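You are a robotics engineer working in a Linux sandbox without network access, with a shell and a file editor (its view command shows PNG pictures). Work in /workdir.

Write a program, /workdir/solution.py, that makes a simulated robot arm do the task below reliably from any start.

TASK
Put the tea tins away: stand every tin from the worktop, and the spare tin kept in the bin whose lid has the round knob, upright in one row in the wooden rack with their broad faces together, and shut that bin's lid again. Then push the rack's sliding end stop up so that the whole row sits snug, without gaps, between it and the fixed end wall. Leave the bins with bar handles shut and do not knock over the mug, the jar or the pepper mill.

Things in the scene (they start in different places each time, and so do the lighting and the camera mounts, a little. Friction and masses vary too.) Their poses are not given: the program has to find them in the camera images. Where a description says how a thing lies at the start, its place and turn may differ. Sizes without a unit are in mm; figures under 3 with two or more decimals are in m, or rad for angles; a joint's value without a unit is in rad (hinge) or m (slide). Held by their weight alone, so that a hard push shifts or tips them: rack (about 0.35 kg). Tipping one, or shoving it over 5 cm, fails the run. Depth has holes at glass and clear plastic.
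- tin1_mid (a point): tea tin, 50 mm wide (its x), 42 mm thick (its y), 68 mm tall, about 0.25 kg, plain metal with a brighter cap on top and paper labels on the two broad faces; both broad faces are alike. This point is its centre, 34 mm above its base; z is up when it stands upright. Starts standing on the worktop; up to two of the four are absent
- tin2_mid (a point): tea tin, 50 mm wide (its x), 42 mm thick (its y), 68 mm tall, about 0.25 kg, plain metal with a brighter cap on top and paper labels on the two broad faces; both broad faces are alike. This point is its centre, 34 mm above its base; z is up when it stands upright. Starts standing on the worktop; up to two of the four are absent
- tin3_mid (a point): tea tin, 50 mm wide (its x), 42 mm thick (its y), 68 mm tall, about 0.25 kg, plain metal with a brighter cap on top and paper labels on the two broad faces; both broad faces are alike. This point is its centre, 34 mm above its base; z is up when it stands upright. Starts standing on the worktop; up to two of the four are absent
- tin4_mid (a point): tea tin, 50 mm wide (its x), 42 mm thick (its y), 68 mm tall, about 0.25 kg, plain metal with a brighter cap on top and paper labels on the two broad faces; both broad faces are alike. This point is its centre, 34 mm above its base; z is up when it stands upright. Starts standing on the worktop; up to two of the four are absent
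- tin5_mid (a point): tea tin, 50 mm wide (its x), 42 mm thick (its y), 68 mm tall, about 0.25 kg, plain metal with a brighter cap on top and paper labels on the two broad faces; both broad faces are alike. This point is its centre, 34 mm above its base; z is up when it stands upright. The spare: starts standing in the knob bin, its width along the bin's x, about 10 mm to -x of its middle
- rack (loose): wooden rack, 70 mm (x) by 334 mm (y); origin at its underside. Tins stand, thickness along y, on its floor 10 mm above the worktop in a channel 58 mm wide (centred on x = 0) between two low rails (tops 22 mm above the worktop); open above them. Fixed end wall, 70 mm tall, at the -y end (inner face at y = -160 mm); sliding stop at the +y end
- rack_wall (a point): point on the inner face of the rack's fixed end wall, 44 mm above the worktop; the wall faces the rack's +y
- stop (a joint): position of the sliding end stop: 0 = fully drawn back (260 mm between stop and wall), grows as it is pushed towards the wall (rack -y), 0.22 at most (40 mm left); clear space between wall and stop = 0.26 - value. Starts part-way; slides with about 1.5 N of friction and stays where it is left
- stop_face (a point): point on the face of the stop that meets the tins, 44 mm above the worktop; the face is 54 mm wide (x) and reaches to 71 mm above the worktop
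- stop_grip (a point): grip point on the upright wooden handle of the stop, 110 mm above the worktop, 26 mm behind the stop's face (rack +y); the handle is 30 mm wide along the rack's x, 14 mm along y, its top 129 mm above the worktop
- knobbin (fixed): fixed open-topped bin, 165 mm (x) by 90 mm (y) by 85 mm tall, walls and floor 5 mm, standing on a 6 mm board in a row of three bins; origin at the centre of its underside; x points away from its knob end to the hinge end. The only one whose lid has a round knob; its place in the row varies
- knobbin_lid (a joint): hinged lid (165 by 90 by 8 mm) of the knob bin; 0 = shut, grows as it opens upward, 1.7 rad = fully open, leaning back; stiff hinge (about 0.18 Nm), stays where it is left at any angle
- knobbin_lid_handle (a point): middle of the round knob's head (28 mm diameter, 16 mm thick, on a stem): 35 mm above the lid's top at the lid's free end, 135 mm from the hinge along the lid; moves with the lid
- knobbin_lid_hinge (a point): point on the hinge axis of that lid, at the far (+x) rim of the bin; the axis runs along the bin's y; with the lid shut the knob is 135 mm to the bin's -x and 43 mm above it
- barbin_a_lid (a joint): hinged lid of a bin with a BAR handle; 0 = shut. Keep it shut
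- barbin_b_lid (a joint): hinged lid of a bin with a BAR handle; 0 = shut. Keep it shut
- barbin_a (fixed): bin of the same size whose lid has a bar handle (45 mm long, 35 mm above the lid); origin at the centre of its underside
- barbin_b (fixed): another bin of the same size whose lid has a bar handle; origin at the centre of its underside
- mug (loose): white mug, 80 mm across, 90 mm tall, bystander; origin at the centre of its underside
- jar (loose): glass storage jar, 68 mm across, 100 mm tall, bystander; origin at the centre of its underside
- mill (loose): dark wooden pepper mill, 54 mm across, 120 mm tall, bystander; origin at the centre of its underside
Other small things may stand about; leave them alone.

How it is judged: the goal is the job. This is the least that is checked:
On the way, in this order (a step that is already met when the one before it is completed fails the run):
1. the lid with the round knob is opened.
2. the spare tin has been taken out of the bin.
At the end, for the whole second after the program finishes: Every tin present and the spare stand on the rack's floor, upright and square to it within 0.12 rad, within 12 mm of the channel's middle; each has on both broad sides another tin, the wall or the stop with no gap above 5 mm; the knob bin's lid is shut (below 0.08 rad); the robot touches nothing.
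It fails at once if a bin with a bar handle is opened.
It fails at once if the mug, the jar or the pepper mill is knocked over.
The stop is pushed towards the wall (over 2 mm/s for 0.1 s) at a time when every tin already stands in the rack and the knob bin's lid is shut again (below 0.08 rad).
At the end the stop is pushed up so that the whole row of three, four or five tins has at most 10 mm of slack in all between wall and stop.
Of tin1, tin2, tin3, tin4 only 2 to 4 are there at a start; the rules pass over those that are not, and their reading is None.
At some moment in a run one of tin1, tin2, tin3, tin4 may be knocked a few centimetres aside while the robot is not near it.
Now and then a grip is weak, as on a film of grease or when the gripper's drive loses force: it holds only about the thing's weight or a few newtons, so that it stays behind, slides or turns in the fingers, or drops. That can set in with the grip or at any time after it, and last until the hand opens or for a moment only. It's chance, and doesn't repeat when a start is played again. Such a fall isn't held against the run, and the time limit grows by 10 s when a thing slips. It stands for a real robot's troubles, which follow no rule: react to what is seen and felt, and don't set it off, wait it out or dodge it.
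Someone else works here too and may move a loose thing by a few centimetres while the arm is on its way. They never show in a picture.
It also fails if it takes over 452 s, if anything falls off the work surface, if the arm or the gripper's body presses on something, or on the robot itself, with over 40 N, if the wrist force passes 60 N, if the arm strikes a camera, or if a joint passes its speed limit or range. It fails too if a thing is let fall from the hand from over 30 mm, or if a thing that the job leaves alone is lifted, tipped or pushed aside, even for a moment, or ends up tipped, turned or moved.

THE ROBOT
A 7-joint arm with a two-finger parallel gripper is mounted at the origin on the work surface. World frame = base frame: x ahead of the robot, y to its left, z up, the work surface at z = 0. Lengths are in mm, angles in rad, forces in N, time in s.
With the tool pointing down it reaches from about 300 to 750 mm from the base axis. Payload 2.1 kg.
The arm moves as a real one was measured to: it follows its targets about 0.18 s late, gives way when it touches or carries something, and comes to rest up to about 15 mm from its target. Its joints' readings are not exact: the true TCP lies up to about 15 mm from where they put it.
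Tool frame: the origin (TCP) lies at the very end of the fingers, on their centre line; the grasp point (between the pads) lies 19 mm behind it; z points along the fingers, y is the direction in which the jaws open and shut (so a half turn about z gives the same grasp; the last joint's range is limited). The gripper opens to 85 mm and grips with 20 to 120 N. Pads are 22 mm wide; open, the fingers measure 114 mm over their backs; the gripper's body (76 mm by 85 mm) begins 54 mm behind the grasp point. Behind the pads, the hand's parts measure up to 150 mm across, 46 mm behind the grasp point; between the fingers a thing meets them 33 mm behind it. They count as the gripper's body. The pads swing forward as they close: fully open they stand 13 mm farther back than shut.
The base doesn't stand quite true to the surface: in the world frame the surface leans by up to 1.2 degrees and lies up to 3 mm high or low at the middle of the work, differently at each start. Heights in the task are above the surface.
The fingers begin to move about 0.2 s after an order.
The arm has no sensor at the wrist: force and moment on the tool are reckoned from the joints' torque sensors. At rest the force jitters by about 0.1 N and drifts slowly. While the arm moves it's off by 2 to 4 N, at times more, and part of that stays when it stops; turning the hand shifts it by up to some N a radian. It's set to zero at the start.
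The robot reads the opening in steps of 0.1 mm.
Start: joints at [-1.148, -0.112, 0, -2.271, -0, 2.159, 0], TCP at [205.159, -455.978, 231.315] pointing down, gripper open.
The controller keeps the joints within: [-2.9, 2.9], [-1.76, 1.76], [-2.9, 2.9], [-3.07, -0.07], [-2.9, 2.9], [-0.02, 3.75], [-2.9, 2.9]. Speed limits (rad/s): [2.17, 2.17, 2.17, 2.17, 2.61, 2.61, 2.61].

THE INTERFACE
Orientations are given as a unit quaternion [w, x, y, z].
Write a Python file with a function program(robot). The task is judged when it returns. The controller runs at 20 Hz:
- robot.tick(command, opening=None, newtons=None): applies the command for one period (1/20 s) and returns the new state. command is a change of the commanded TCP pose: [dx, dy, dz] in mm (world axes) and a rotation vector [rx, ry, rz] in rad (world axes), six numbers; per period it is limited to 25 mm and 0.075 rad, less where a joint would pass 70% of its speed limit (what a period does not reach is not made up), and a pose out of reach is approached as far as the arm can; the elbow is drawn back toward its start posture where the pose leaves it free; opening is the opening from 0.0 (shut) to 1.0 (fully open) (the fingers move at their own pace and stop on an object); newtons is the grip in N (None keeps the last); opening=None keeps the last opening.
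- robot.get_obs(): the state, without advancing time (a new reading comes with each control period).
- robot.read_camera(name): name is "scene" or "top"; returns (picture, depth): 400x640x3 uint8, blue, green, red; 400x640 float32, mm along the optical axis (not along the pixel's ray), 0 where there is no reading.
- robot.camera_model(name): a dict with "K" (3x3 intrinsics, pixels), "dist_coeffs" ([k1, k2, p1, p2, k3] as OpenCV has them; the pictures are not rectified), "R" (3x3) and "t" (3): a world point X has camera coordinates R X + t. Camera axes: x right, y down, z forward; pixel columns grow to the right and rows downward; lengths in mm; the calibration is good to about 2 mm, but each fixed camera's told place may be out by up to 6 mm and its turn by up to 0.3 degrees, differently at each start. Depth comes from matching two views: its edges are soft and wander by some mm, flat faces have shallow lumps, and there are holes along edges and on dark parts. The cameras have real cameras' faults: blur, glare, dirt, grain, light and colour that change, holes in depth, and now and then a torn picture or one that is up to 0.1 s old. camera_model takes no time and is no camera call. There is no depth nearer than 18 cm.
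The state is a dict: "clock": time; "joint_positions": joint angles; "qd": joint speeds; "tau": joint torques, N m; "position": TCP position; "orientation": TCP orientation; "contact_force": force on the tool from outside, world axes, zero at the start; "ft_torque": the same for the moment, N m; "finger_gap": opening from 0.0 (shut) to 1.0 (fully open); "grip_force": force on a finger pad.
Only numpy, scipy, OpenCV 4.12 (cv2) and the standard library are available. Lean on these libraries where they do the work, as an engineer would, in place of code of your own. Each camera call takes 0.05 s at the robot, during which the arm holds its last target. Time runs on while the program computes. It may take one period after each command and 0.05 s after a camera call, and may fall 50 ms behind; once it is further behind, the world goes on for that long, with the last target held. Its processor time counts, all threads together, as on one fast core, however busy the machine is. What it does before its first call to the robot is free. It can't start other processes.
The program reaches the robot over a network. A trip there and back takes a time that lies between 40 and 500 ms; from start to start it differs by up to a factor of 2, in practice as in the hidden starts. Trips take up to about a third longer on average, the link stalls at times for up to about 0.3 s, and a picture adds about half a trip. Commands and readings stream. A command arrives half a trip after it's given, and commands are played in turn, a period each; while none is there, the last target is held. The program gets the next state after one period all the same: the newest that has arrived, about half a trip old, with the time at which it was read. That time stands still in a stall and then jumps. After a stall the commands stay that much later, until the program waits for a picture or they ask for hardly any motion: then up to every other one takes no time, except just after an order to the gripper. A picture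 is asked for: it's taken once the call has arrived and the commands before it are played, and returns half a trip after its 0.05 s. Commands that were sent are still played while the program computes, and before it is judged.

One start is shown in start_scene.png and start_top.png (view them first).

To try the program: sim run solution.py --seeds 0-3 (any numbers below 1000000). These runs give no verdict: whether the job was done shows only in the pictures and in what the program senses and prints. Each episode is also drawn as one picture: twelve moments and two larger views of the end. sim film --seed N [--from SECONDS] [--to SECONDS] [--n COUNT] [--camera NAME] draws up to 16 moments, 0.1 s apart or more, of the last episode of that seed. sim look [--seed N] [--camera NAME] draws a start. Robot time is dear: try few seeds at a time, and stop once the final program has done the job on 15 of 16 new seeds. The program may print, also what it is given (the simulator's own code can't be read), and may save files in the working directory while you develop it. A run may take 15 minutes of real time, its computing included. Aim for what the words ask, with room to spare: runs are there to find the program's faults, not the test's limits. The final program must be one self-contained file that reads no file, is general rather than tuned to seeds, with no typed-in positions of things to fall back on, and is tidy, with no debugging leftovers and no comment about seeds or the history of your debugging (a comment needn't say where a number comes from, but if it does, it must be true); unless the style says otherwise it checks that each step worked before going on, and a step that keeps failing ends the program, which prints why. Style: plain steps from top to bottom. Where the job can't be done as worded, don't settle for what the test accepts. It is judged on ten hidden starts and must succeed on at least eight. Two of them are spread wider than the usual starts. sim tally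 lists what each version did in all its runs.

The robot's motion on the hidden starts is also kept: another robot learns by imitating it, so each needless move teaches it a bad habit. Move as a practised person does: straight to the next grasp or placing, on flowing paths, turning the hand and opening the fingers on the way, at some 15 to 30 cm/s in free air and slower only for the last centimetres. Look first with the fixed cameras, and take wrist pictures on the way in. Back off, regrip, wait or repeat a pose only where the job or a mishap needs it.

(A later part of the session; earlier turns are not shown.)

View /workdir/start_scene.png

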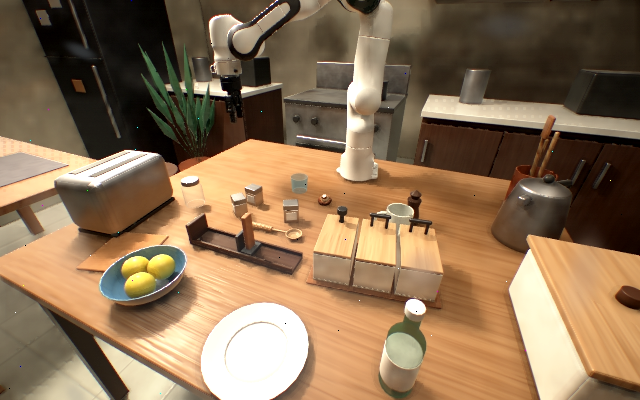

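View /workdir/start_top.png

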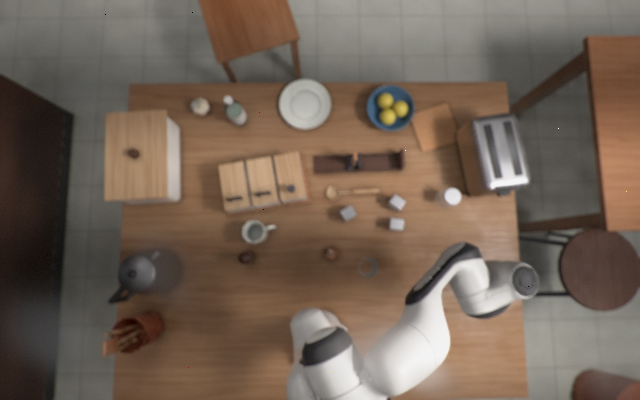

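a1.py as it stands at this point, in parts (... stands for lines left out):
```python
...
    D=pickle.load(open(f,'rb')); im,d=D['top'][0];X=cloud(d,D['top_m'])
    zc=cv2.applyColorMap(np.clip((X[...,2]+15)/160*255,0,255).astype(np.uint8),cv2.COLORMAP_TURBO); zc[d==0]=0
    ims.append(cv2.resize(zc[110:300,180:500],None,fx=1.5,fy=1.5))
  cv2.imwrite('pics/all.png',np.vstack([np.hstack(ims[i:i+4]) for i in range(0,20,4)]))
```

```bash
cd /workdir; python3 - <<'E'
s=open('p1.py').read()
a=s.index('class Camera:');b=s.index('def cell_of')
s=s[:a]+'''class Camera:
    def __init__(self, model, name, blur):
        self.name, self.blur, self.K = name, blur, np.array(model["K"])
        self.R = np.array(model["R"]).T
        self.eye = -self.R @ model["t"]
        pixels = np.dstack(np.meshgrid(np.arange(640.0), np.arange(400.0))).reshape(-1, 1, 2)
        flat = cv2.undistortPoints(pixels, self.K, np.array(model["dist_coeffs"])).reshape(400, 640, 2)
        self.rays = np.dstack([flat, np.ones((400, 640))]).astype(np.float32)

    def project(self, points):
        """Pixel columns, rows and depths of the points."""
        seen = (points - self.eye) @ self.R @ self.K.T
        u, v = np.rint(seen[..., :2] / seen[..., 2:]).astype(int).clip(0, (639, 399)).T
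        return u, v, seen[..., 2]


class View:
    """One picture, with its depth."""

    def __init__(self, camera, picture, depth):
        self.camera, self.picture, self.depth = camera, picture, depth
        kernel = np.ones((3, 3), np.uint8)
        self.step = cv2.dilate(depth, kernel) - cv2.erode(np.where(depth > 0, depth, np.float32(1e5)), kernel)

    def cloud(self, edge=22.0, above=4.0):
        """Points over the work area, without those at a depth step of more than `edge`."""
        good = (self.depth > 0) & (self.depth < 1600) & (self.step < edge)
        points = (self.camera.rays[good] * self.depth[good][:, None]) @ self.camera.R.T + self.camera.eye
        x, y, z = points.T
        return points[(x > MAP_LOW[0]) & (x < MAP_HIGH[0]) & (y > MAP_LOW[1]) & (y < MAP_HIGH[1]) & (z > above)]

    def level(self):
        """Turn the camera's frame so that the worktop is z = 0; returns that turn and lift."""
        points = self.cloud(above=-30)[::5]
        points = points[(points[:, 2] < 30) & (points[:, 0] < 720) & (np.abs(points[:, 1]) < 450)]
        terms = np.c_[points[:, :2], np.ones(len(points))]
        plane = np.array([0, 0, np.median(points[:, 2])])
        for band in (15, 8, 5, 4, 3):
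            near = np.abs(terms @ plane - points[:, 2]) < band
            plane = np.linalg.lstsq(terms[near], points[near, 2], rcond=None)[0]
        R, t = turn([-plane[1], plane[0], 0]), -plane[2] * UP
        self.camera.R, self.camera.eye = R @ self.camera.R, R @ self.camera.eye + t
        return R, t

    def sees_past(self, points):
        """Which of the points the picture shows to be empty air."""
        u, v, depth = self.camera.project(points)
        return cv2.erode(self.depth, np.ones((3, 3), np.uint8))[v, u] > depth + 15

    def glassware(self):
        """(x, y, radius, height) of each big hole in the depth that stands on the worktop."""
        camera, found = self.camera, []
        holes = cv2.morphologyEx((self.depth == 0).astype(np.uint8), cv2.MORPH_OPEN, np.ones((7, 7), np.uint8))
        for left, top, width, height, _ in cv2.connectedComponentsWithStats(holes)[2][1:]:
            u, v = left + width // 2, min(top + height + 2, 399)
            foot = camera.R @ camera.rays[v, u] * self.depth[v, u] + camera.eye
            if abs(foot[2]) < 10 and max(width, height) < 60:
                scale, away = self.depth[v, u] / camera.K[0, 0], (foot - camera.eye)[:2]
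                radius = width * scale / 2
                found.append((*(foot[:2] + away / np.hypot(*away) * (radius + 5)), radius, height * scale))
        return found


class Patch:
    """The pixels round a tin, to be compared with a rendered box; its outline tells 50 mm from 42."""

    def __init__(self, view, centre, base=0.0, inside=None):
        self.camera, self.base = view.camera, base
        u, v, distance = self.camera.project(np.r_[centre[:2], base + TALL / 2])
        reach = int(66 * self.camera.K[0, 0] / distance)
        window = np.s_[max(v - reach, 0):v + reach + 1, max(u - reach, 0):u + reach + 1]
        rays = (self.camera.rays[window] @ self.camera.R.T).astype(np.float32)
        self.rays = cv2.resize(rays, None, fx=2, fy=2)
        depth = view.depth[window]
        points = rays * depth[..., None] + self.camera.eye
        own = (np.linalg.norm(points[..., :2] - centre[:2], axis=2) < 50) & (points[..., 2] < base + TALL + 12)
        self.used = (depth > 0) & (own | (points[..., 2] < base + 14))
        if inside:
            self.used &= inside(points)
        self.depth, self.noise = depth[self.used], np.hypot(2.5, 0.25 * view.step[window][self.used])

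    def compare(self, tin, size):
        """Each pixel's misfit, and whether it lies on the box."""
        eye = to_local(self.camera.eye, tin) - (self.base + size[2] / 2) * UP
        per_mm = 1 / np.moveaxis(self.rays @ turn(tin[2] * UP).astype(np.float32), 2, 0)
        middle = -np.float32(eye)[:, None, None] * per_mm
        half = np.float32(size)[:, None, None] / 2 * np.abs(per_mm)
        enter, leave = (middle - half).max(0), middle + half
        hit = enter < leave.min(0)
        depth = cv2.resize(np.where(hit, enter, leave[2]), None, fx=0.5, fy=0.5, interpolation=cv2.INTER_AREA)
        depth = cv2.GaussianBlur(depth, (5, 5), self.camera.blur)
        return (depth[self.used] - self.depth) / self.noise, hit[::2, ::2][self.used]

    def match(self, start, size=STANDING):
        """Best pose near `start`, its cost, the number of pixels on the box and the share of them that agree."""
        if len(self.depth) < 20:
            return start, 0.0, 0, 0.0
        unit = np.array([1.5, 1.5, 0.06])
        result = least_squares(lambda v: self.compare(start + (v - 100) * unit, size)[0], np.full(3, 100.0),
                               diff_step=0.008, loss="cauchy", max_nfev=7, x_scale=0.03)
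        tin = start + (result.x - 100) * unit
        misfit, hit = self.compare(tin, size)
        return tin, result.cost, hit.sum(), (np.abs(misfit[hit]) < 1.5).sum() / max(hit.sum(), 1)


def measure_tin(patches, centre, size=STANDING, yaws=np.arange(4) * np.pi / 4):
    """Pose of the tin near `centre`, from the first patch that shows it well; None if it is no tin."""
    trials = []
    for yaw in yaws:
        start, matches = np.r_[centre[:2], yaw], []
        for patch in patches[::-1]:
            matches.insert(0, patch.match(start, size))
            start = matches[0][0]
        trials.append(matches)
    best = min(trials, key=lambda matches: sum(match[1] for match in matches))
    clear = [match for match in best if match[2] > 70]
    if not clear or max(match[3] for match in clear) < 0.8:
        return None
    return next(match[0] for match in clear if match[3] > 0.7)


'''+s[b:]
s=s.replace("TIN_WEIGHT = 2.45","STANDING = (WIDE, THICK, TALL)\nTIN_WEIGHT = 2.45")
open('p1.py','w').write(s)
E
cat > p2.py <<'E'


# ---------------------------------------------------------------- the arm

PERIOD = 0.05
LINKS = [(0, 333, 0), (0, 0, -1), (0, 316, 1), (82.5, 0, 1), (-82.5, 384, -1), (0, 0, 1), (88, 0, 1)]
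FLANGE, TOOL = 107.0, 280.4
# The arm as springs, dampers and dry friction, in SI units: at the joints and at the flange.
JOINT_SPRING, FLANGE_SPRING = np.diag([40, 30, 50, 25, 35, 25, 10]), np.diag([400, 400, 400, 15, 15, 15])
JOINT_DAMPER, FLANGE_DAMPER = np.diag([4, 6, 5, 5, 3, 2, 1]), np.diag([37, 37, 37, 2, 2, 2])
FLANGE_MASS = np.diag([5, 5, 5, 0.02, 0.02, 0.02])
FRICTION_FORWARD = np.array([0.5, 1.0, 0.5, 0.8, 0.5, 0.49, 0.35])
FRICTION_BACK = np.array([0.5, 1.24, 0.5, 1.43, 0.7, 0.35, 0.67])
SMOOTHING = np.hanning(11)[1:-1] / np.hanning(11).sum()
FAST, STEADY, GENTLE, TURNING = 280.0, 150.0, 55.0, 1.15


def jacobians(joints):
    """Jacobians at the flange and at the TCP, in metres."""
    frame, axes, origins = np.eye(4), [], []
    for (a, d, twist), angle in zip(LINKS, joints):
        c, s, flat = np.cos(angle), np.sin(angle), 1 - abs(twist)
        frame = frame @ np.array([[c, -s, 0, a], [s * flat, c * flat, -twist, -d * twist],
                                  [s * twist, c * twist, flat, d * flat], [0, 0, 0, 1]])
        axes.append(frame[:3, 2])
        origins.append(frame[:3, 3])
    axes, origins = np.array(axes), np.array(origins)
    return [np.vstack([np.cross(axes, origins[-1] + length * axes[-1] - origins).T / 1000, axes.T])
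            for length in (FLANGE, TOOL)]


def jaw_yaw(direction, place, near):
    """Of the yaws that put the jaws along `direction`, the nearest to `near` that the last joint allows."""
    centred = np.arctan2(place[1], place[0]) - np.pi / 2
    yaws = [yaw for yaw in direction + np.pi * np.arange(-4, 5) if abs(yaw - centred) < 2.6]
    return min(yaws, key=lambda yaw: abs(yaw - near))


class Arm:
    """Moves the hand along smooth paths in the worktop frame, leading the commands by what the arm gives way."""

    def __init__(self, robot):
        self.robot, self.state = robot, robot.get_obs()
        self.level, self.lift = np.eye(3), np.zeros(3)
        self.error = np.zeros(6)                # the hand as seen, less the hand as the joints report it
        self.sent = self.reported()
        self.goal = self.pose()
        self.rubbing = np.zeros(7)
        self.load, self.felt_load = np.zeros(3), np.zeros(3)
        self.opening, self.newtons = FULL_GAP, 60.0
        self.trip = 0.3

    def reported(self):
        quaternion = np.roll(self.state["orientation"], -1)
        return np.array(self.state["position"], float), Rotation.from_quat(quaternion).as_matrix()

    def pose(self):
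        """Where the hand is."""
        position, axes = self.reported()
        axes = turn(self.error[3:]) @ self.level @ axes
        tilt = np.cross(-UP, axes[:, 2])
        tilt *= np.arccos(np.clip(-axes[2, 2], -1, 1)) / max(np.linalg.norm(tilt), 1e-9)
        jaws = turn(-tilt) @ axes[:, 1]
        centred = np.arctan2(position[1], position[0]) - np.pi / 2 - self.state["joint_positions"][6]
        yaw = centred + wrap(np.arctan2(jaws[1], jaws[0]) - centred)
        return np.r_[self.level @ position + self.lift + self.error[:3], yaw, tilt[:2]]

    def gap(self):
        return self.state["finger_gap"] * FULL_GAP

    def correct(self, change):
        """The hand was seen this far (shift, turn) from where it was thought to be."""
        self.error += change
        self.goal += change[[0, 1, 2, 5, 3, 4]]

    def picture(self, camera):
        before = self.state["clock"]
        view = View(camera, *self.robot.read_camera(camera.name))
        self.state = self.robot.get_obs()
        self.trip += 0.3 * (np.clip((self.state["clock"] - before - PERIOD) / 1.5, 0.05, 0.6) - self.trip)
        return view

    def tick(self, velocity=np.zeros(6), acceleration=np.zeros(6)):
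        flange, tool = jacobians(self.state["joint_positions"])
        to_joints = np.linalg.pinv(tool)[:, [0, 1, 2, 5, 3, 4]] * [1e-3, 1e-3, 1e-3, 1, 1, 1]
        speeds = to_joints @ velocity
        self.rubbing += (np.sign(speeds) - self.rubbing) * np.minimum(np.abs(speeds) * PERIOD / 0.003, 0.5)
        self.felt_load += 0.3 * (self.load - self.felt_load)
        torque = (self.rubbing * np.where(self.rubbing > 0, FRICTION_FORWARD, FRICTION_BACK)
                  + (JOINT_DAMPER + flange.T @ FLANGE_DAMPER @ flange) @ speeds
                  + flange.T @ FLANGE_MASS @ flange @ to_joints @ acceleration + tool[:3].T @ self.felt_load)
        lead = tool @ np.linalg.solve(JOINT_SPRING + flange.T @ FLANGE_SPRING @ flange, torque)
        position = self.level.T @ (self.goal[:3] - self.error[:3] - self.lift) + 1000 * lead[:3]
        axes = turn(lead[3:]) @ self.level.T @ turn(-self.error[3:]) @ hand_axes(self.goal)
        shift, twist = position - self.sent[0], Rotation.from_matrix(axes @ self.sent[1].T).as_rotvec()
        shift *= 22 / max(np.linalg.norm(shift), 22)
        twist *= 0.07 / max(np.linalg.norm(twist), 0.07)
        self.sent = self.sent[0] + shift, turn(twist) @ self.sent[1]
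        self.state = self.robot.tick(np.r_[shift, twist], self.opening / FULL_GAP, self.newtons)

    def move(self, waypoints, stop_if=None, then=None):
        """Flow through (pose, speed) waypoints; False if `stop_if` ended it. `then` is called as the hand arrives."""
        poses = np.array([self.goal] + [pose for pose, _ in waypoints])
        legs = np.diff(poses, axis=0)
        times = np.maximum(np.linalg.norm(legs[:, :3], axis=1) / [speed for _, speed in waypoints],
                           np.linalg.norm(legs[:, 3:], axis=1) / TURNING)
        times = np.r_[0, np.cumsum(times + 1e-6)]
        ticks = np.linspace(0, times[-1], int(np.ceil(times[-1] / PERIOD)) + 1)[1:]
        ahead = list(np.transpose([np.interp(ticks, times, column) for column in poses.T]))
        window, before, done, left = [poses[0]] * len(SMOOTHING), poses[0], True, len(SMOOTHING)
        now = before
        while left:
            window = window[1:] + [ahead.pop(0) if ahead else window[-1]]
            after, self.goal = SMOOTHING @ window, now.copy()
            left -= not ahead
            if left == 4 and done and then:
                then()
            self.tick((after - before) / (2 * PERIOD), (after - 2 * now + before) / PERIOD ** 2)
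            before, now = now, after
            if done and stop_if and stop_if():
                ahead, done = [], False
        self.goal = now.copy()
        return done

    def hold(self, seconds):
        for _ in range(round(seconds / PERIOD)):
            self.tick()

    def settle(self):
        """Wait until the readings show the end of the last move."""
        until = self.state["clock"] + self.trip
        for _ in range(30):
            self.tick()
            if self.state["clock"] > until and np.abs(np.array(self.state["qd"])[[1, 3]]).max() < 0.02:
                break

    def shut(self, newtons):
        self.opening, self.newtons = 0.0, newtons

    def wait_for_grip(self):
        """Wait until the fingers have stopped; returns the gap."""
        last = np.inf
        for _ in range(50):
            self.tick()
            if self.gap() < 3 or (self.state["grip_force"] > 0.5 * self.newtons and abs(self.gap() - last) < 0.4):
                break
            last = self.gap()
        return self.gap()

    def release(self, gap):
        self.opening = gap
        self.load = np.zeros(3)
        self.hold(0.3)

    def bumped(self, limit=14.0):
        """A test for `move`: has the force on the hand changed by more than `limit` since now?"""
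        start = np.array(self.state["contact_force"])
        return lambda: np.linalg.norm(self.state["contact_force"] - start) > limit
E
cat > p3.py <<'E'


# ---------------------------------------------------------------- what is where

def pose_at(point, yaw, lean=(0.0, 0.0)):
    return np.r_[point, yaw, lean[:2]]


def raised(pose, height):
    return pose + [0, 0, height, 0, 0, 0]


class Job:
    def __init__(self, robot, models):
        self.scene, self.top = Camera(models[0], "scene", 0.5), Camera(models[1], "top", 0.8)
        self.arm = Arm(robot)
        self.heights = np.zeros(MAP_SHAPE, np.float32)
        self.view = self.points = self.rack = self.knob_bin = None
        self.tins = []                          # those still on the worktop
        self.stowed, self.row_end = 0, WALL_Y
        self.lid = 0.0
        self.holding = False

    # ------------------------------------------------------------ looking

    def survey(self):
        """Find the worktop, the bins, the rack and the tins with both cameras."""
        arm = self.arm
        scene, top = arm.picture(self.scene), arm.picture(self.top)
        R, t = scene.level()
        arm.level, arm.lift = R @ arm.level, R @ arm.lift + t
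        arm.goal = arm.pose()
        top.level()
        points = scene.cloud()
        outline = spot_bins(height_map(top.cloud(edge=100)))
        if outline is None:
            return "the bins"
        row = fit(lambda p, v: bins_distance(p, v, self.scene.eye), around(points, outline, 190), outline,
                  (10, 10, 0.03), (25, 10, 5))
        self.top.eye[:2] += row[:2] - outline[:2]
        from_above = top.cloud(edge=100)
        self.knob_bin = spot_knob_bin(np.vstack([points, from_above]), row)
        if self.knob_bin is None:
            return "the lid with the knob"
        self.view, self.points = scene, points
        self.rack = spot_rack(height_map(from_above))
        if not self.see_rack(stop_moved=True, first=True):
            return "the rack"
        self.see_hand((30, 12, 5))
        self.note_obstacles(top, top.cloud(edge=45))
        self.note_obstacles(scene, points)
        for x, y, radius, height in scene.glassware():
            glass = np.zeros(MAP_SHAPE, np.float32)
            cv2.circle(glass, tuple(int(i) for i in (([x, y] - MAP_LOW) / CELL)[::-1]), int(radius / CELL), height, -1)
            self.heights = np.maximum(self.heights, glass)
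        self.tins = self.find_tins([scene, top], [points, from_above])
        return None if len(self.tins) >= 2 else "two tins on the worktop"

    def find_tins(self, views, clouds, near=None):
        """The tins that stand on the worktop within reach, or round the place `near`."""
        tins = []
        for points in clouds[::-1]:
            points = points[points[:, 2] < 160] if near is None else around(points[points[:, 2] < 85], near, 150)
            for centre in spot_flat_tops(height_map(points), TALL):
                in_rack = np.all(np.abs(to_local([*centre, 0], self.rack)[:2]) < (45, 185))
                if np.hypot(*centre) < 760 and not in_rack and all(np.hypot(*(centre - tin[:2])) > 34 for tin in tins):
                    tin = measure_tin([Patch(view, centre) for view in views], centre)
                    if tin is not None and all(np.hypot(*(tin - other)[:2]) > 34 for other in tins):
                        tins.append(tin)
        return tins

    def look(self):
        """Take a scene picture with the hand at rest; measure the hand and bring the height map up to date."""
        self.arm.hold(0.1)
        for _ in range(3):
            self.view = self.arm.picture(self.scene)
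            self.points = self.view.cloud()
            if self.see_hand():
                break
        else:
            raise Failure("the scene camera does not show the hand")
        self.note_obstacles(self.view, self.points)

    def see_hand(self, gates=(14, 5)):
        pose, gap = self.arm.pose(), self.arm.gap()
        axes = hand_axes(pose)
        points = (around(self.points, pose - 100 * np.r_[axes[:, 2], 0, 0, 0], 160) - pose[:3]) @ axes
        x, y, z = points.T
        wrist_button = (x + y > 15) & (z < -160)
        points = points[(np.hypot(x, y) < 95) & (z > -228) & (z < (-42 if self.holding else 8)) & ~wrist_button]

        def distance(p, v):
            return hand_distance((p - v[:3]) @ turn(v[3:]), gap)

        change = fit(distance, points, np.zeros(6), (6, 6, 6, 0.012, 0.012, 0.004), gates)
        if (np.abs(distance(points, change)) < 3).sum() < 150:
            return False
        self.arm.correct(np.r_[axes @ change[:3], axes @ change[3:]])
        return True

    def see_rack(self, stop_moved=False, first=False):
        """Fit the rack where it was; if it is not there, search for it. Tins in it are left out of the fit."""
        def distance(p, v):
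            return rack_distance(p, v, self.scene.eye)

        def refit(start, gates):
            points = around(self.points, start, 210)
            x, y, z = to_local(points, start).T
            points = points[(z < 135) & ~((np.abs(x) < 30) & (y > WALL_Y) & (y < self.row_end + 4) & (self.stowed > 0))]
            rack = fit(distance, points, start, (5, 5, 0.03, 10 if stop_moved else 0.3), gates)
            x, y, z = to_local(points, rack).T
            on = np.abs(distance(points, rack)) < 3
            handle = on & (z > 80)
            return rack if on.sum() > 700 and handle.sum() > 15 and (on & (x > 30) & (z < 20)).sum() > 100 else None

        rack = None if self.rack is None else refit(self.rack, (20, 8, 4) if first or stop_moved else (8, 4))
        if rack is None:
            rough = spot_rack(height_map(self.points[self.points[:, 2] < 135]))
            stop_moved = True
            rack = None if rough is None else refit(rough, (20, 8, 4))
        if rack is not None:
            self.rack = np.r_[rack[:2], wrap(rack[2]), rack[3]]
        return rack is not None

    def see_row_end(self):
        """Measure the far face of the tin last stowed; False if it does not stand there."""
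        if self.stowed == 0:
            return True
        start = np.r_[to_world([0, self.row_end - THICK / 2, 0], self.rack)[:2], self.rack[2]]
        points = around(self.points, start, 45)
        points = points[(points[:, 2] > 26) & (points[:, 2] < RACK_FLOOR + TALL + 5)]
        points = points[to_local(points, self.rack)[:, 1] < WALL_Y + self.rack[3] - 1]
        tin = fit(lambda p, v: tin_distance(p, v, self.scene.eye, RACK_FLOOR), points, start, (4, 4, 0.03))
        on = tin_distance(points, tin, self.scene.eye, RACK_FLOOR) < 3
        if (on & (points[:, 2] > TALL)).sum() < 30:
            return False
        self.row_end = to_local([*tin[:2], 0], self.rack)[1] + THICK / 2
        return True

    def see_held_tin(self, depth):
        """Place of the held tin's middle in the tool frame, and its turn about the jaws' axis."""
        pose = self.arm.pose()
        axes = hand_axes(pose)
        points, eye = (around(self.points, pose, 80) - pose[:3]) @ axes, (self.scene.eye - pose[:3]) @ axes
        points = points[(np.abs(points[:, 1]) < 33) & (points[:, 2] > -48) & (points[:, 2] < TALL - depth + 14)]
        points = points[hand_distance(points, self.arm.gap()) > 4]
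        box = (-THICK / 2, THICK / 2, -WIDE / 2, WIDE / 2, -TALL / 2, TALL / 2)

        def distance(p, v):
            swing = turn([0, v[3], 0])
            return face_distance((p - v[:3]) @ swing, [box], (eye - v[:3]) @ swing)

        held = fit(distance, points, (0, 0, TALL / 2 - depth, 0), (6, 1, 4, 0.03), (18, 8, 4))
        return held if (distance(points, held) < 3).sum() > 60 else None

    def see_lid(self):
        points = to_local(around(self.points, self.knob_bin, 150), self.knob_bin) - HINGE
        points = points[(np.abs(points[:, 1]) < 40) & (points[:, 2] > -5) & (np.linalg.norm(points, axis=1) > 50)][::2]

        def distance(p, v):
            return box_distance(p @ turn([0, v[0], 0]), [(-165, 0, -45, 45, 8, 8)])

        angle = max(np.arange(0, 1.75, 0.05), key=lambda a: (distance(points, [a]) < 4).sum())
        self.lid = fit(distance, points, [angle], [0.1], (6,))[0]

    def note_obstacles(self, view, points):
        """Clear from the height map what the view shows to be gone, and add what it shows, the robot aside."""
        cells = np.argwhere(self.heights > 25)
        tops = self.heights[cells[:, 0], cells[:, 1]]
        gone = cells[view.sees_past(np.c_[place_of(cells), tops - 6])]
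        self.heights[gone[:, 0], gone[:, 1]] = 0
        pose = self.arm.pose()
        points = points[points[:, 2] < 275]
        x, y, z = ((points - pose[:3]) @ hand_axes(pose)).T
        own = (np.hypot(x, y) < 100) & (z < 8)
        if self.holding:
            own |= (np.hypot(x, y) < 55) & (z < 55)
        self.heights = np.maximum(self.heights, height_map(points[~own]))

    def mark(self, pose, box, height):
        """Set the height map over a rectangle (x0, x1, y0, y1) of a thing's frame."""
        corners = to_world([(box[i], box[j], 0) for i, j in ((0, 2), (0, 3), (1, 3), (1, 2))], pose)
        cv2.fillConvexPoly(self.heights, np.transpose(cell_of(corners))[:, ::-1].astype(np.int32), float(height))

    def obstacles(self, centre, radius):
        cells = np.argwhere(self.heights > 12)
        return around(np.c_[place_of(cells), self.heights[cells[:, 0], cells[:, 1]]], centre, radius)

    # ------------------------------------------------------------ planning

    def clearance(self, pose, gap, obstacles):
        """Room round the open hand on its way straight down to `pose`."""
        parts = [(11, gap / 2 + 13.5, 3), (20, gap / 2 + 13, 48), (13, gap / 2 + 32, 48), (20, 68, 85), (38, 38, 120)]
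        points = to_local(obstacles, (pose[0], pose[1], pose[3] - np.pi / 2)) - pose[2] * UP
        boxes = [(-x, x, -y, y, z, 1000) for x, y, z in parts]
        return box_distance(points, boxes).min(initial=50.0)

    def plan_grasp(self, tin, base=0.0, across=WIDE):
        """(room, pose, gap, depth) of the best grasp from above; narrower, higher or off-centre if things stand close."""
        obstacles = self.obstacles(tin, 130)
        x, y, _ = np.abs(to_local(obstacles, tin)).T
        obstacles = obstacles[(x > WIDE / 2 + 8) | (y > THICK / 2 + 8) | (obstacles[:, 2] > base + TALL + 8)]
        yaw = jaw_yaw(tin[2] + (0 if across == WIDE else np.pi / 2), tin, self.rack[2] - np.pi)
        options = []
        for spare, depth, aside in product((24, 18, 12), (34, 27, 21), (0, 6, -6)):
            point = np.r_[tin[:2] + aside * np.array([-np.sin(yaw), np.cos(yaw)]), base + TALL - depth]
            room = self.clearance(pose_at(point, yaw), across + spare, obstacles)
            worth = min(room, 11) + 0.25 * spare + 0.2 * depth - 0.3 * abs(aside)
            options.append((worth, room, pose_at(point, yaw), across + spare, depth))
        return max(options, key=lambda option: option[0])[1:]

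    def route(self, goal, rise=0.0, drop=0.0):
        """Waypoints to `goal`: `rise` straight up, over everything on the way, `drop` straight down."""
        start = self.arm.goal
        length = np.hypot(*(goal - start)[:2])
        shares = np.linspace(0, 1, int(length / 12) + 2)
        poses = start + shares[:, None] * (goal - start)
        x, y, z = self.obstacles((start + goal) / 2, length / 2 + 100)[::2].T
        away = np.hypot(poses[:, :1] - x, poses[:, 1:2] - y)
        under_hand = np.select([away < 58, away < 80, away < 98], [TALL - 28.0 if self.holding else 0, -45, -170], -1000)
        poses[:, 2] = np.maximum((z + under_hand + 22).max(axis=1, initial=0), min(start[2], goal[2]))
        poses[0, 2], poses[-1, 2] = max(poses[0, 2], start[2] + rise), max(poses[-1, 2], goal[2] + drop)
        corners = [0]
        while corners[-1] < len(poses) - 1:
            k = corners[-1]
            slopes = (poses[k + 1:, 2] - poses[k, 2]) / (shares[k + 1:] - shares[k])
            corners.append(len(poses) - 1 - np.argmax(slopes[::-1]))
        return [(poses[0], 0.75 * FAST)] + [(poses[k], FAST) for k in corners[1:]] + [(goal, STEADY)]

    # ------------------------------------------------------------ the stop

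    def push_stop(self, space):
        """Slide the stop with the shut fingertips on its handle until `space` is left between it and the wall."""
        arm, way = self.arm, np.sign(space - self.rack[3])
        yaw = jaw_yaw(self.rack[2], self.rack, arm.goal[3])

        def beside_handle(at, clear, z=90.0):
            y = WALL_Y + at + (HANDLE_FRONT if way > 0 else HANDLE_BACK) - way * (11 + clear)
            lean = turn(self.rack[2] * UP) @ [0.12 * way, 0, 0]
            return pose_at(to_world([0, y, z], self.rack), jaw_yaw(self.rack[2], self.rack, yaw), lean)

        arm.opening = 8.0
        arm.move(self.route(beside_handle(self.rack[3], 14, 150), rise=30, drop=10))
        self.look()
        if not self.see_rack(stop_moved=True):
            raise Failure("the rack is not to be seen")
        if way < 0:
            self.see_lid()
            self.see_row_end()
            if self.lid > 0.05:
                return
        above = beside_handle(self.rack[3], 12, 150)
        if not arm.move([(above, STEADY), (beside_handle(self.rack[3], 12), STEADY),
                         (beside_handle(self.rack[3], 2), STEADY)], stop_if=arm.bumped()):
            arm.move([(above, STEADY)])
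            return
        arm.load = turn(self.rack[2] * UP) @ [0, 1.8 * way, 0]
        arm.move([(beside_handle(space - way * 14, 0), 110.0), (beside_handle(space, 0), 40.0)], stop_if=arm.bumped(18))
        arm.hold(0.15)
        arm.load = np.zeros(3)
        self.rack[3] = space if way > 0 else self.stowed * THICK
        arm.move([(beside_handle(self.rack[3], 12), STEADY), (beside_handle(self.rack[3], 14, 155), FAST)])

    # ------------------------------------------------------------ the lid

    def at_knob(self, angle):
        """The hand on the knob, jaws along the hinge so that the knob turns between the pads."""
        knob = on_lid(KNOB, angle, self.knob_bin)
        outward = np.clip((np.hypot(*knob[:2]) - 735) / 280, 0, 0.22)
        pose = pose_at(knob, self.knob_bin[2] - np.pi / 2, turn(self.knob_bin[2] * UP) @ [0, -outward, 0])
        pose[:3] += 15 * hand_axes(pose)[:, 2]
        return pose

    def swing_lid(self, angle):
        """Take the lid by its knob to `angle`."""
        arm = self.arm
        for _ in range(4):
            arm.opening = 62.0
            arm.move(self.route(raised(self.at_knob(self.lid), 62), rise=40, drop=10))
            self.look()
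            self.see_lid()
            grasp = self.at_knob(self.lid)
            if not arm.move([(np.r_[grasp[:2], max(arm.goal[2], grasp[2] + 45), grasp[3:]], STEADY),
                             (raised(grasp, 12), STEADY), (grasp, GENTLE)], stop_if=arm.bumped(), then=lambda: arm.shut(20)):
                continue
            held = 22 < arm.wait_for_grip() < 33
            if held:
                angles = np.linspace(self.lid, angle if angle > 0 else -0.04, 24)[1:]
                held = arm.move([(self.at_knob(a), STEADY if a > 0.1 else GENTLE) for a in angles],
                                stop_if=lambda: arm.gap() < 20)
                arm.settle()
                pose = arm.pose()
                knob = to_local(pose[:3] - 15 * hand_axes(pose)[:, 2], self.knob_bin) - HINGE
                self.lid = max(np.arctan2(knob[2], -knob[0]) - np.arctan2(KNOB[2], -KNOB[0]), 0.0)
                held = held and arm.gap() > 20
            arm.release(62.0)
            self.mark(self.knob_bin, (-85, 150, -47, 47), 0)
            self.mark(self.knob_bin, (-83, 83, -45, 45), 99 if self.lid < 0.1 else 91)
            tip, knob = (to_local(on_lid(p, self.lid, self.knob_bin), self.knob_bin) for p in ([-165, 0, 8], KNOB))
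            self.mark(self.knob_bin, (tip[0] - 8, max(tip[0], 83), -45, 45), tip[2])
            self.mark(self.knob_bin, (knob[0] - 14, knob[0] + 14, -14, 14), max(knob[2] + 14, tip[2]))
            if held and abs(self.lid - angle) < (0.12 if angle > 0 else 0.05):
                return
        raise Failure("the lid could not be " + ("opened" if angle > 0 else "shut"))

    def hidden_by_open_lid(self, tin):
        eye, end = to_local(self.scene.eye, self.knob_bin), to_local([*tin[:2], TALL / 2], self.knob_bin)
        share = (HINGE[0] - end[0]) / (eye[0] - end[0])
        return 0 < share < 1 and abs(end[1] + share * (eye[1] - end[1])) < 85

    def find_spare(self):
        """Look into the open bin from above; the arm must be clear of it."""
        def inside(points):
            return np.all(np.abs(to_local(points, self.knob_bin)[..., :2]) < (72, 35), axis=-1)

        for _ in range(3):
            view = self.arm.picture(self.top)
            points = view.cloud(edge=45)
            points = points[inside(points) & (np.abs(points[:, 2] - BIN_FLOOR - TALL) < 6)]
            if len(points) > 40:
                centre = np.median(points, axis=0)
                spare = measure_tin([Patch(view, centre, BIN_FLOOR, inside)], centre, yaws=[self.knob_bin[2]])
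                if spare is not None:
                    self.mark(self.knob_bin, (-75, 75, -38, 38), 0)
                    return spare
        raise Failure("the spare tin is not to be seen in the open bin")

    # ------------------------------------------------------------ the tins

    def next_tin(self, tins):
        """The nearest of those that the hand has room to grasp."""
        return max(tins, key=lambda tin: 100 * min(self.plan_grasp(tin)[0], 8) - np.hypot(*(tin - self.arm.goal[:3])[:2]))

    def see_tin_again(self, tin):
        """Update the tin's pose from the last picture, in case it has been moved; False if it is gone."""
        pose, _, pixels, agreeing = Patch(self.view, tin).match(tin)
        if pixels > 70 and agreeing > 0.75 and np.hypot(*(pose - tin)[:2]) < 8:
            tin[:] = (tin + pose) / 2 if np.hypot(*(pose - tin)[:2]) < 3 else pose
            return True
        others = [other for other in self.tins if other is not tin]
        found = [new for new in self.find_tins([self.view], [self.points], near=tin)
                 if all(np.hypot(*(new - other)[:2]) > 25 for other in others)]
        if found:
            self.mark(tin, (-33, 33, -29, 29), 0)
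            tin[:] = min(found, key=lambda new: np.hypot(*(new - tin)[:2]))
            return True
        return not self.view.sees_past(np.array([[*tin[:2], TALL - 15]]))[0]

    def pick(self, tin, base=0.0):
        """Grip the tin across its width; returns how deep it sits between the fingers, or None."""
        arm = self.arm
        _, grasp, arm.opening, depth = self.plan_grasp(tin, base)
        arm.move(self.route(raised(grasp, depth + 32), rise=55, drop=12))
        self.look()
        if base == 0 and not self.see_tin_again(tin):
            return None
        room, grasp, arm.opening, depth = self.plan_grasp(tin, base)
        above = raised(grasp, depth + 14)
        way = [(above, STEADY)] if np.hypot(*(grasp - arm.goal)[:2]) < 12 else self.route(above)
        if not arm.move(way + [(raised(grasp, 12), STEADY), (grasp, GENTLE)], arm.bumped(), lambda: arm.shut(60)):
            return None
        gap = arm.wait_for_grip()
        if abs(gap - WIDE) > 3.5:
            arm.release(FULL_GAP - 10)
            if abs(gap - THICK) < 3:
                tin[2] += np.pi / 2
            return None
        self.mark(tin, (-35, 35, -31, 31), 0)
        self.holding, arm.load = True, TIN_WEIGHT * UP
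        return depth

    def place(self, depth):
        """Stand the held tin at the end of the row; False if it was lost on the way."""
        arm = self.arm

        def slot(held, clear, height):
            yaw = jaw_yaw(self.rack[2], self.rack, self.rack[2] - np.pi)
            pose = pose_at(np.zeros(3), yaw, -held[3] * np.array([np.cos(yaw), np.sin(yaw)]))
            middle = to_world([0, self.row_end + THICK / 2 + clear, RACK_FLOOR + TALL / 2 + height], self.rack)
            pose[:3] = middle - hand_axes(pose) @ held[:3]
            return pose

        def lost():
            return arm.gap() < THICK - 4

        held = np.array([0, 0, TALL / 2 - depth, 0])
        for _ in range(4):
            if not arm.move(self.route(slot(held, 7, TALL + 16), rise=45, drop=10), stop_if=lost):
                return False
            self.look()
            held = None if lost() else self.see_held_tin(depth)
            if held is None:
                return False
            if not self.see_rack() or not self.see_row_end():
                raise Failure("the rack or the row in it is not as it was left")
            down = slot(held, 1, -4)
            arm.move([(slot(held, 7, TALL + 6), STEADY), (slot(held, 7, 24), STEADY), (slot(held, 6, 7), GENTLE),
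                      (down, GENTLE)], stop_if=arm.bumped(), then=lambda: setattr(arm, "load", np.zeros(3)))
            arm.settle()
            if lost():
                return False
            if arm.pose()[2] - down[2] < 10:
                break
            arm.load = TIN_WEIGHT * UP
        else:
            raise Failure("a tin will not go down between the rails")
        obstacles = self.obstacles(down, 130)
        obstacles = obstacles[np.abs(to_local(obstacles, self.rack)[:, 0]) > 40]
        arm.release(next((gap for gap in (70, 64) if self.clearance(down, gap, obstacles) > 5), 59))
        self.holding = False
        self.stowed, self.row_end = self.stowed + 1, self.row_end + THICK + 1
        self.mark(self.rack, (-28, 28, WALL_Y, self.row_end), RACK_FLOOR + TALL)
        return True

    def stow(self, tin, base=0.0):
        for _ in range(4):
            depth = self.pick(tin, base)
            if depth is not None and self.place(depth):
                self.tins = [other for other in self.tins if other is not tin]
                return
            self.holding = False
            self.arm.release(74.0)
        raise Failure("a tin could not be brought to the rack")


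def put_tins_away(job):
    # Look at the worktop.
    for _ in range(3):
        missing = job.survey()
        if not missing:
            break
    else:
        raise Failure(f"the cameras do not show {missing}")

    # Make room for the whole row.
    length = (len(job.tins) + 1) * THICK
    if job.rack[3] < length + 25:
        job.push_stop(length + 38)

    # Open the lid, after any tin that it would hide from the scene camera.
    for tin in [tin for tin in job.tins if job.hidden_by_open_lid(tin)][:len(job.tins) - 1]:
        job.stow(tin)
    job.swing_lid(LID_OPEN)

    # Stow the tins, then the spare, and shut the lid.
    while job.tins:
        job.stow(job.next_tin(job.tins))
    job.stow(job.find_spare(), BIN_FLOOR)
    job.swing_lid(0.0)

    # Push the stop up.
    job.push_stop(job.stowed * THICK - 6)
    job.look()
    job.see_rack(stop_moved=True)
    job.see_row_end()
    print("slack", job.rack[3] - job.stowed * THICK)


def program(robot):
    try:
        put_tins_away(Job(robot, [robot.camera_model(name) for name in ("scene", "top")]))
    except Failure as reason:
        print("Stopped:", reason)
E
sed -i 's/^import cv2$/from itertools import product\n\nimport cv2/' p1.py
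cat p1.py p2.py p3.py > solution.py; rm p2.py p3.py
cat > c3.py <<'E'
from solution import *
import solution,pickle,glob,time
np.set_printoptions(precision=2,suppress=True,linewidth=220)
G=sorted(glob.glob('d/g_*'));O=pickle.load(open(G[0],'rb'))['obs']
class Rb:
    def __init__(s,D): s.D=D
    def camera_model(s,n): return s.D[n+'_m']
    def get_obs(s): return O
    def read_camera(s,n): return s.D[n][0]
m0=Patch.match;LOG=[]
mt=solution.measure_tin
def mt2(patches,centre,**k):
    r=mt(patches,centre,**k);LOG.append((centre.round(),r is not None,[(int(m[2]),round(float(m[3]),2)) for m in (p.match(r if r is not None else np.r_[centre,0]) for p in patches)]));return r
solution.measure_tin=mt2
ims=[]
for f in G+sorted(glob.glob('d/e1*')):
    rb=Rb(pickle.load(open(f,'rb')));j=Job(rb,[rb.camera_model(n) for n in ('scene','top')]);t=time.process_time();LOG.clear()
    r=j.survey();print(r,'%.2f'%(time.process_time()-t),j.rack,j.arm.error*[1,1,1,100,100,100],len(j.tins),[j.hidden_by_open_lid(t) for t in j.tins].count(True),'r %.0f'%np.hypot(*on_lid(KNOB,1.6,j.knob_bin)[:2]))
    print('    ',[(round(g[0]),g[2],g[3]) for g in map(j.plan_grasp,j.tins)]);print('    ',*LOG)
    im=cv2.applyColorMap(np.clip(j.heights*1.7,0,255).astype(np.uint8),cv2.COLORMAP_TURBO)
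    for t in j.tins: cv2.polylines(im,[np.transpose(cell_of(to_world([(-25,-21,0),(25,-21,0),(25,21,0),(-25,21,0)],t)))[:,::-1].astype(np.int32)],True,(255,255,255))
    ims.append(im[::-1,::-1])
cv2.imwrite('pics/all.png',np.vstack([np.hstack(ims[i:i+4]) for i in range(0,20,4)]))
E
python3 c3.py
```

View /workdir/pics/all.png

```text
None 1.47 [ 652.64 -107.68    0.11  188.99] [ 8.41 10.41 -8.31  3.08 -1.   -0.03] 4 0 r 736
     [(-3, 74.0, 34), (35, 74.0, 34), (41, 74.0, 34), (50, 74.0, 34)]
     (array([ 334., -278.]), True, [(319, 0.96), (196, 0.9)]) (array([ 362., -406.]), True, [(335, 0.97), (224, 0.92)]) (array([434., -14.]), True, [(468, 0.97), (172, 0.87)]) (array([ 454., -184.]), True, [(462, 0.97), (200, 0.93)])
None 1.44 [604.68 -90.69   0.02 210.05] [ 6.56  5.06 -5.43  0.09 -1.54 -0.12] 4 0 r 696
     [(22, 74.0, 34), (10, 74.0, 27), (1, 74.0, 34), (18, 74.0, 34)]
     (array([ 362., -260.]), True, [(256, 0.98), (208, 0.89)]) (array([ 440., -184.]), True, [(353, 0.97), (193, 0.96)]) (array([ 454., -266.]), True, [(403, 0.97), (208, 0.9)]) (array([464., -76.]), True, [(355, 0.94), (186, 0.91)])
None 1.31 [632.7  -57.81  -0.12 139.05] [-1.87  3.67 -0.26  1.95 -0.11  0.  ] 2 0 r 730
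     [(11, 74.0, 21), (50, 74.0, 34)]
     (array([506.,  28.]), True, [(509, 0.99), (199, 0.92)]) (array([ 524., -308.]), True, [(384, 0.96), (226, 0.96)])
None 1.23 [ 601.35 -227.78   -0.1   160.83] [ -1.88  14.88 -11.39   5.16   1.23  -0.03] 2 0 r 735
     [(25, 74.0, 34), (-2, 74.0, 34)]
     (array([412., -76.]), True, [(410, 0.99), (178, 0.9)]) (array([ 442., -266.]), True, [(355, 0.96), (200, 0.97)])
None 1.38 [662.7  -79.3    0.07 147.99] [ 1.21  4.63 -7.99  0.64 -1.96 -4.93] 3 0 r 714
     [(17, 74.0, 34), (8, 74.0, 27), (45, 74.0, 34)]
     (array([ 362., -368.]), True, [(334, 0.95), (208, 0.93)]) (array([ 466., -212.]), True, [(386, 0.97), (191, 0.93)]) (array([526., -74.]), True, [(504, 0.98), (190, 0.84)])
None 1.46 [ 579.49 -123.75   -0.03  121.91] [ 8.29  7.25 -2.81  1.43 -0.4  -0.03] 4 0 r 726
     [(24, 74.0, 34), (19, 74.0, 34), (-10, 74.0, 34), (3, 74.0, 34)]
     (array([ 296., -304.]), True, [(309, 0.93), (220, 0.96)]) (array([ 430., -272.]), True, [(284, 0.96), (206, 0.98)]) (array([446., -80.]), True, [(458, 0.95), (172, 0.92)]) (array([454.,  28.]), True, [(416, 0.98), (172, 0.97)])
None 1.36 [ 580.17 -171.45    0.07  133.98] [ 9.28  6.42 -4.32 -0.51 -1.74 -0.02] 3 0 r 729
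     [(18, 74.0, 34), (11, 74.0, 34), (12, 74.0, 34)]
     (array([ 412., -314.]), True, [(273, 0.92), (220, 0.92)]) (array([430.,  34.]), True, [(373, 0.97), (175, 0.96)]) (array([ 436., -398.]), True, [(357, 0.95), (241, 0.94)])
None 1.35 [ 624.21 -140.17   -0.07  189.14] [ 1.99 10.96 -1.72  1.01  0.1  -0.04] 3 0 r 722
     [(23, 74.0, 34), (46, 74.0, 34), (31, 74.0, 34)]
     (array([ 308., -338.]), True, [(324, 0.96), (213, 0.78)]) (array([454.,  -8.]), True, [(484, 0.96), (186, 0.91)]) (array([ 514., -176.]), True, [(195, 0.98), (205, 0.96)])
None 1.41 [ 653.54 -110.75   -0.09  169.62] [ 2.51  8.13 -7.18  1.03 -1.22 -0.02] 4 0 r 769
     [(21, 74.0, 34), (48, 74.0, 34), (26, 74.0, 34), (-2, 74.0, 34)]
     (array([ 386., -286.]), True, [(273, 0.94), (202, 0.95)]) (array([ 446., -166.]), True, [(351, 0.97), (183, 0.94)]) (array([466., -20.]), True, [(492, 0.97), (171, 0.95)]) (array([ 538., -128.]), True, [(391, 0.96), (181, 0.93)])
None 1.53 [580.53  -6.07  -0.08 185.36] [-0.01  9.54 -9.03  3.02 -0.38 -0.06] 4 0 r 708
     [(20, 74.0, 34), (13, 74.0, 34), (33, 74.0, 34), (5, 74.0, 34)]
     (array([ 382., -196.]), True, [(233, 0.99), (189, 0.93)]) (array([418., -62.]), True, [(420, 0.96), (174, 0.93)]) (array([ 424., -268.]), True, [(328, 0.98), (200, 0.94)]) (array([ 460., -136.]), True, [(431, 0.98), (191, 0.9)]) (array([478., 398.]), False, [(466, 0.36), (55, 0.75)])
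None 1.55 [ 601.38 -220.86   -0.11  206.33] [-1.58  6.41 -3.61  3.75  2.06  0.05] 4 0 r 722
     [(-2, 74.0, 34), (19, 74.0, 34), (31, 74.0, 34), (22, 74.0, 34)]
     (array([ 340., -290.]), True, [(307, 0.94), (197, 0.88)]) (array([412.,  56.]), True, [(400, 0.94), (165, 0.84)]) (array([ 428., -284.]), True, [(263, 0.94), (211, 0.93)]) (array([ 496., -194.]), True, [(392, 0.98), (179, 0.94)])
None 1.17 [ 620.11 -194.64   -0.06  211.86] [ 0.03  5.44 -2.98  0.34 -2.12 -0.08] 2 0 r 752
     [(-6, 74.0, 34), (22, 74.0, 34)]
     (array([ 430., -214.]), True, [(362, 0.99), (180, 0.94)]) (array([ 464., -106.]), True, [(454, 0.94), (178, 0.93)])
None 1.53 [642.25 -50.47   0.09 157.38] [ 3.01  6.37 -9.73  1.93 -2.01 -0.03] 4 0 r 780
     [(20, 74.0, 34), (4, 74.0, 34), (20, 74.0, 34), (28, 74.0, 34)]
     (array([ 410., -364.]), True, [(349, 0.97), (209, 0.9)]) (array([ 448., -220.]), True, [(402, 0.92), (201, 0.96)]) (array([ 458., -124.]), True, [(319, 0.94), (185, 0.93)]) (array([508., -32.]), True, [(458, 1.0), (190, 0.91)])
None 1.30 [ 606.46 -176.04   -0.11  163.46] [ -2.22   6.52 -11.09   2.39  -0.28  -0.04] 3 0 r 757
     [(24, 74.0, 34), (3, 74.0, 34), (-4, 74.0, 34)]
     (array([ 284., -316.]), True, [(288, 0.96), (210, 0.93)]) (array([ 404., -220.]), True, [(345, 0.97), (198, 0.97)]) (array([424., -88.]), True, [(377, 0.96), (174, 0.95)])
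None 1.50 [680.34 -22.41  -0.04 157.29] [  4.29   5.53 -10.9   -0.84  -2.    -0.02] 4 0 r 681
     [(26, 74.0, 34), (29, 74.0, 34), (26, 74.0, 34), (-5, 74.0, 34)]
     (array([440., -94.]), True, [(294, 0.98), (184, 0.92)]) (array([ 458., -340.]), True, [(402, 0.93), (218, 0.89)]) (array([ 466., -202.]), True, [(422, 0.98), (199, 0.88)]) (array([536., -52.]), True, [(480, 0.97), (181, 0.93)])
None 1.16 [ 592.93 -168.62   -0.03  199.8 ] [ 8.45  2.6  -4.68  0.5  -1.62 -0.05] 2 1 r 732
     [(12, 74.0, 27), (9, 74.0, 27)]
     (array([ 412., -434.]), True, [(40, 0.97), (228, 0.87)]) (array([416., -92.]), True, [(404, 0.98), (180, 0.93)])
None 1.37 [ 603.01 -229.96   -0.11  123.25] [  0.02   8.22 -12.04   1.45  -1.32  -0.07] 3 0 r 710
     [(34, 74.0, 34), (11, 74.0, 34), (14, 74.0, 34)]
     (array([454., -80.]), True, [(448, 0.95), (180, 0.91)]) (array([ 458., -206.]), True, [(408, 0.98), (195, 0.94)]) (array([ 484., -292.]), True, [(344, 0.99), (216, 0.96)])
None 1.12 [ 559.18 -159.81    0.    178.79] [ 2.61  4.7  -3.71  0.24 -0.32  0.08] 2 0 r 679
     [(28, 74.0, 34), (27, 74.0, 34)]
     (array([ 308., -316.]), True, [(261, 0.96), (207, 0.96)]) (array([548.,  62.]), True, [(589, 0.96), (194, 0.91)])
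None 1.48 [605.69 -69.53  -0.11 189.13] [ 5.39  6.01 -2.74  0.49 -1.38  0.03] 4 0 r 765
     [(1, 68.0, 34), (17, 74.0, 34), (14, 74.0, 34), (18, 74.0, 34)]
     (array([ 304., -364.]), True, [(305, 0.95), (225, 0.96)]) (array([ 406., -152.]), True, [(338, 0.96), (177, 0.85)]) (array([452., -62.]), True, [(414, 0.96), (178, 0.99)]) (array([488.,  68.]), True, [(546, 0.97), (183, 0.97)])
None 1.17 [ 505.18 -193.89   -0.1   157.04] [ 3.66  4.11 -0.66  0.8  -1.2  -2.67] 2 0 r 732
     [(25, 74.0, 34), (43, 74.0, 34)]
     (array([ 308., -350.]), True, [(316, 1.0), (231, 0.97)]) (array([ 406., -100.]), True, [(414, 0.98), (172, 0.92)])
None 1.38 [641.78 -96.79  -0.1  159.95] [ 3.17  3.59 -1.03  1.28 -0.14 -0.07] 3 0 r 705
     [(18, 74.0, 34), (-6, 74.0, 34), (24, 74.0, 34)]
     (array([ 296., -334.]), True, [(211, 0.96), (215, 0.91)]) (array([ 398., -256.]), True, [(272, 0.96), (193, 0.93)]) (array([430., -62.]), True, [(415, 0.97), (164, 0.91)])
None 1.54 [ 620.77 -117.39   -0.05  214.04] [ 9.92  2.72  0.69 -0.51 -0.5   0.03] 4 0 r 715
     [(20, 74.0, 34), (21, 74.0, 34), (28, 74.0, 34), (0, 74.0, 34)]
     (array([ 382., -406.]), True, [(307, 0.96), (227, 0.95)]) (array([ 478., -256.]), True, [(429, 0.97), (217, 0.92)]) (array([478., -68.]), True, [(486, 0.98), (184, 0.95)]) (array([ 514., -152.]), True, [(399, 0.96), (193, 0.93)])
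```

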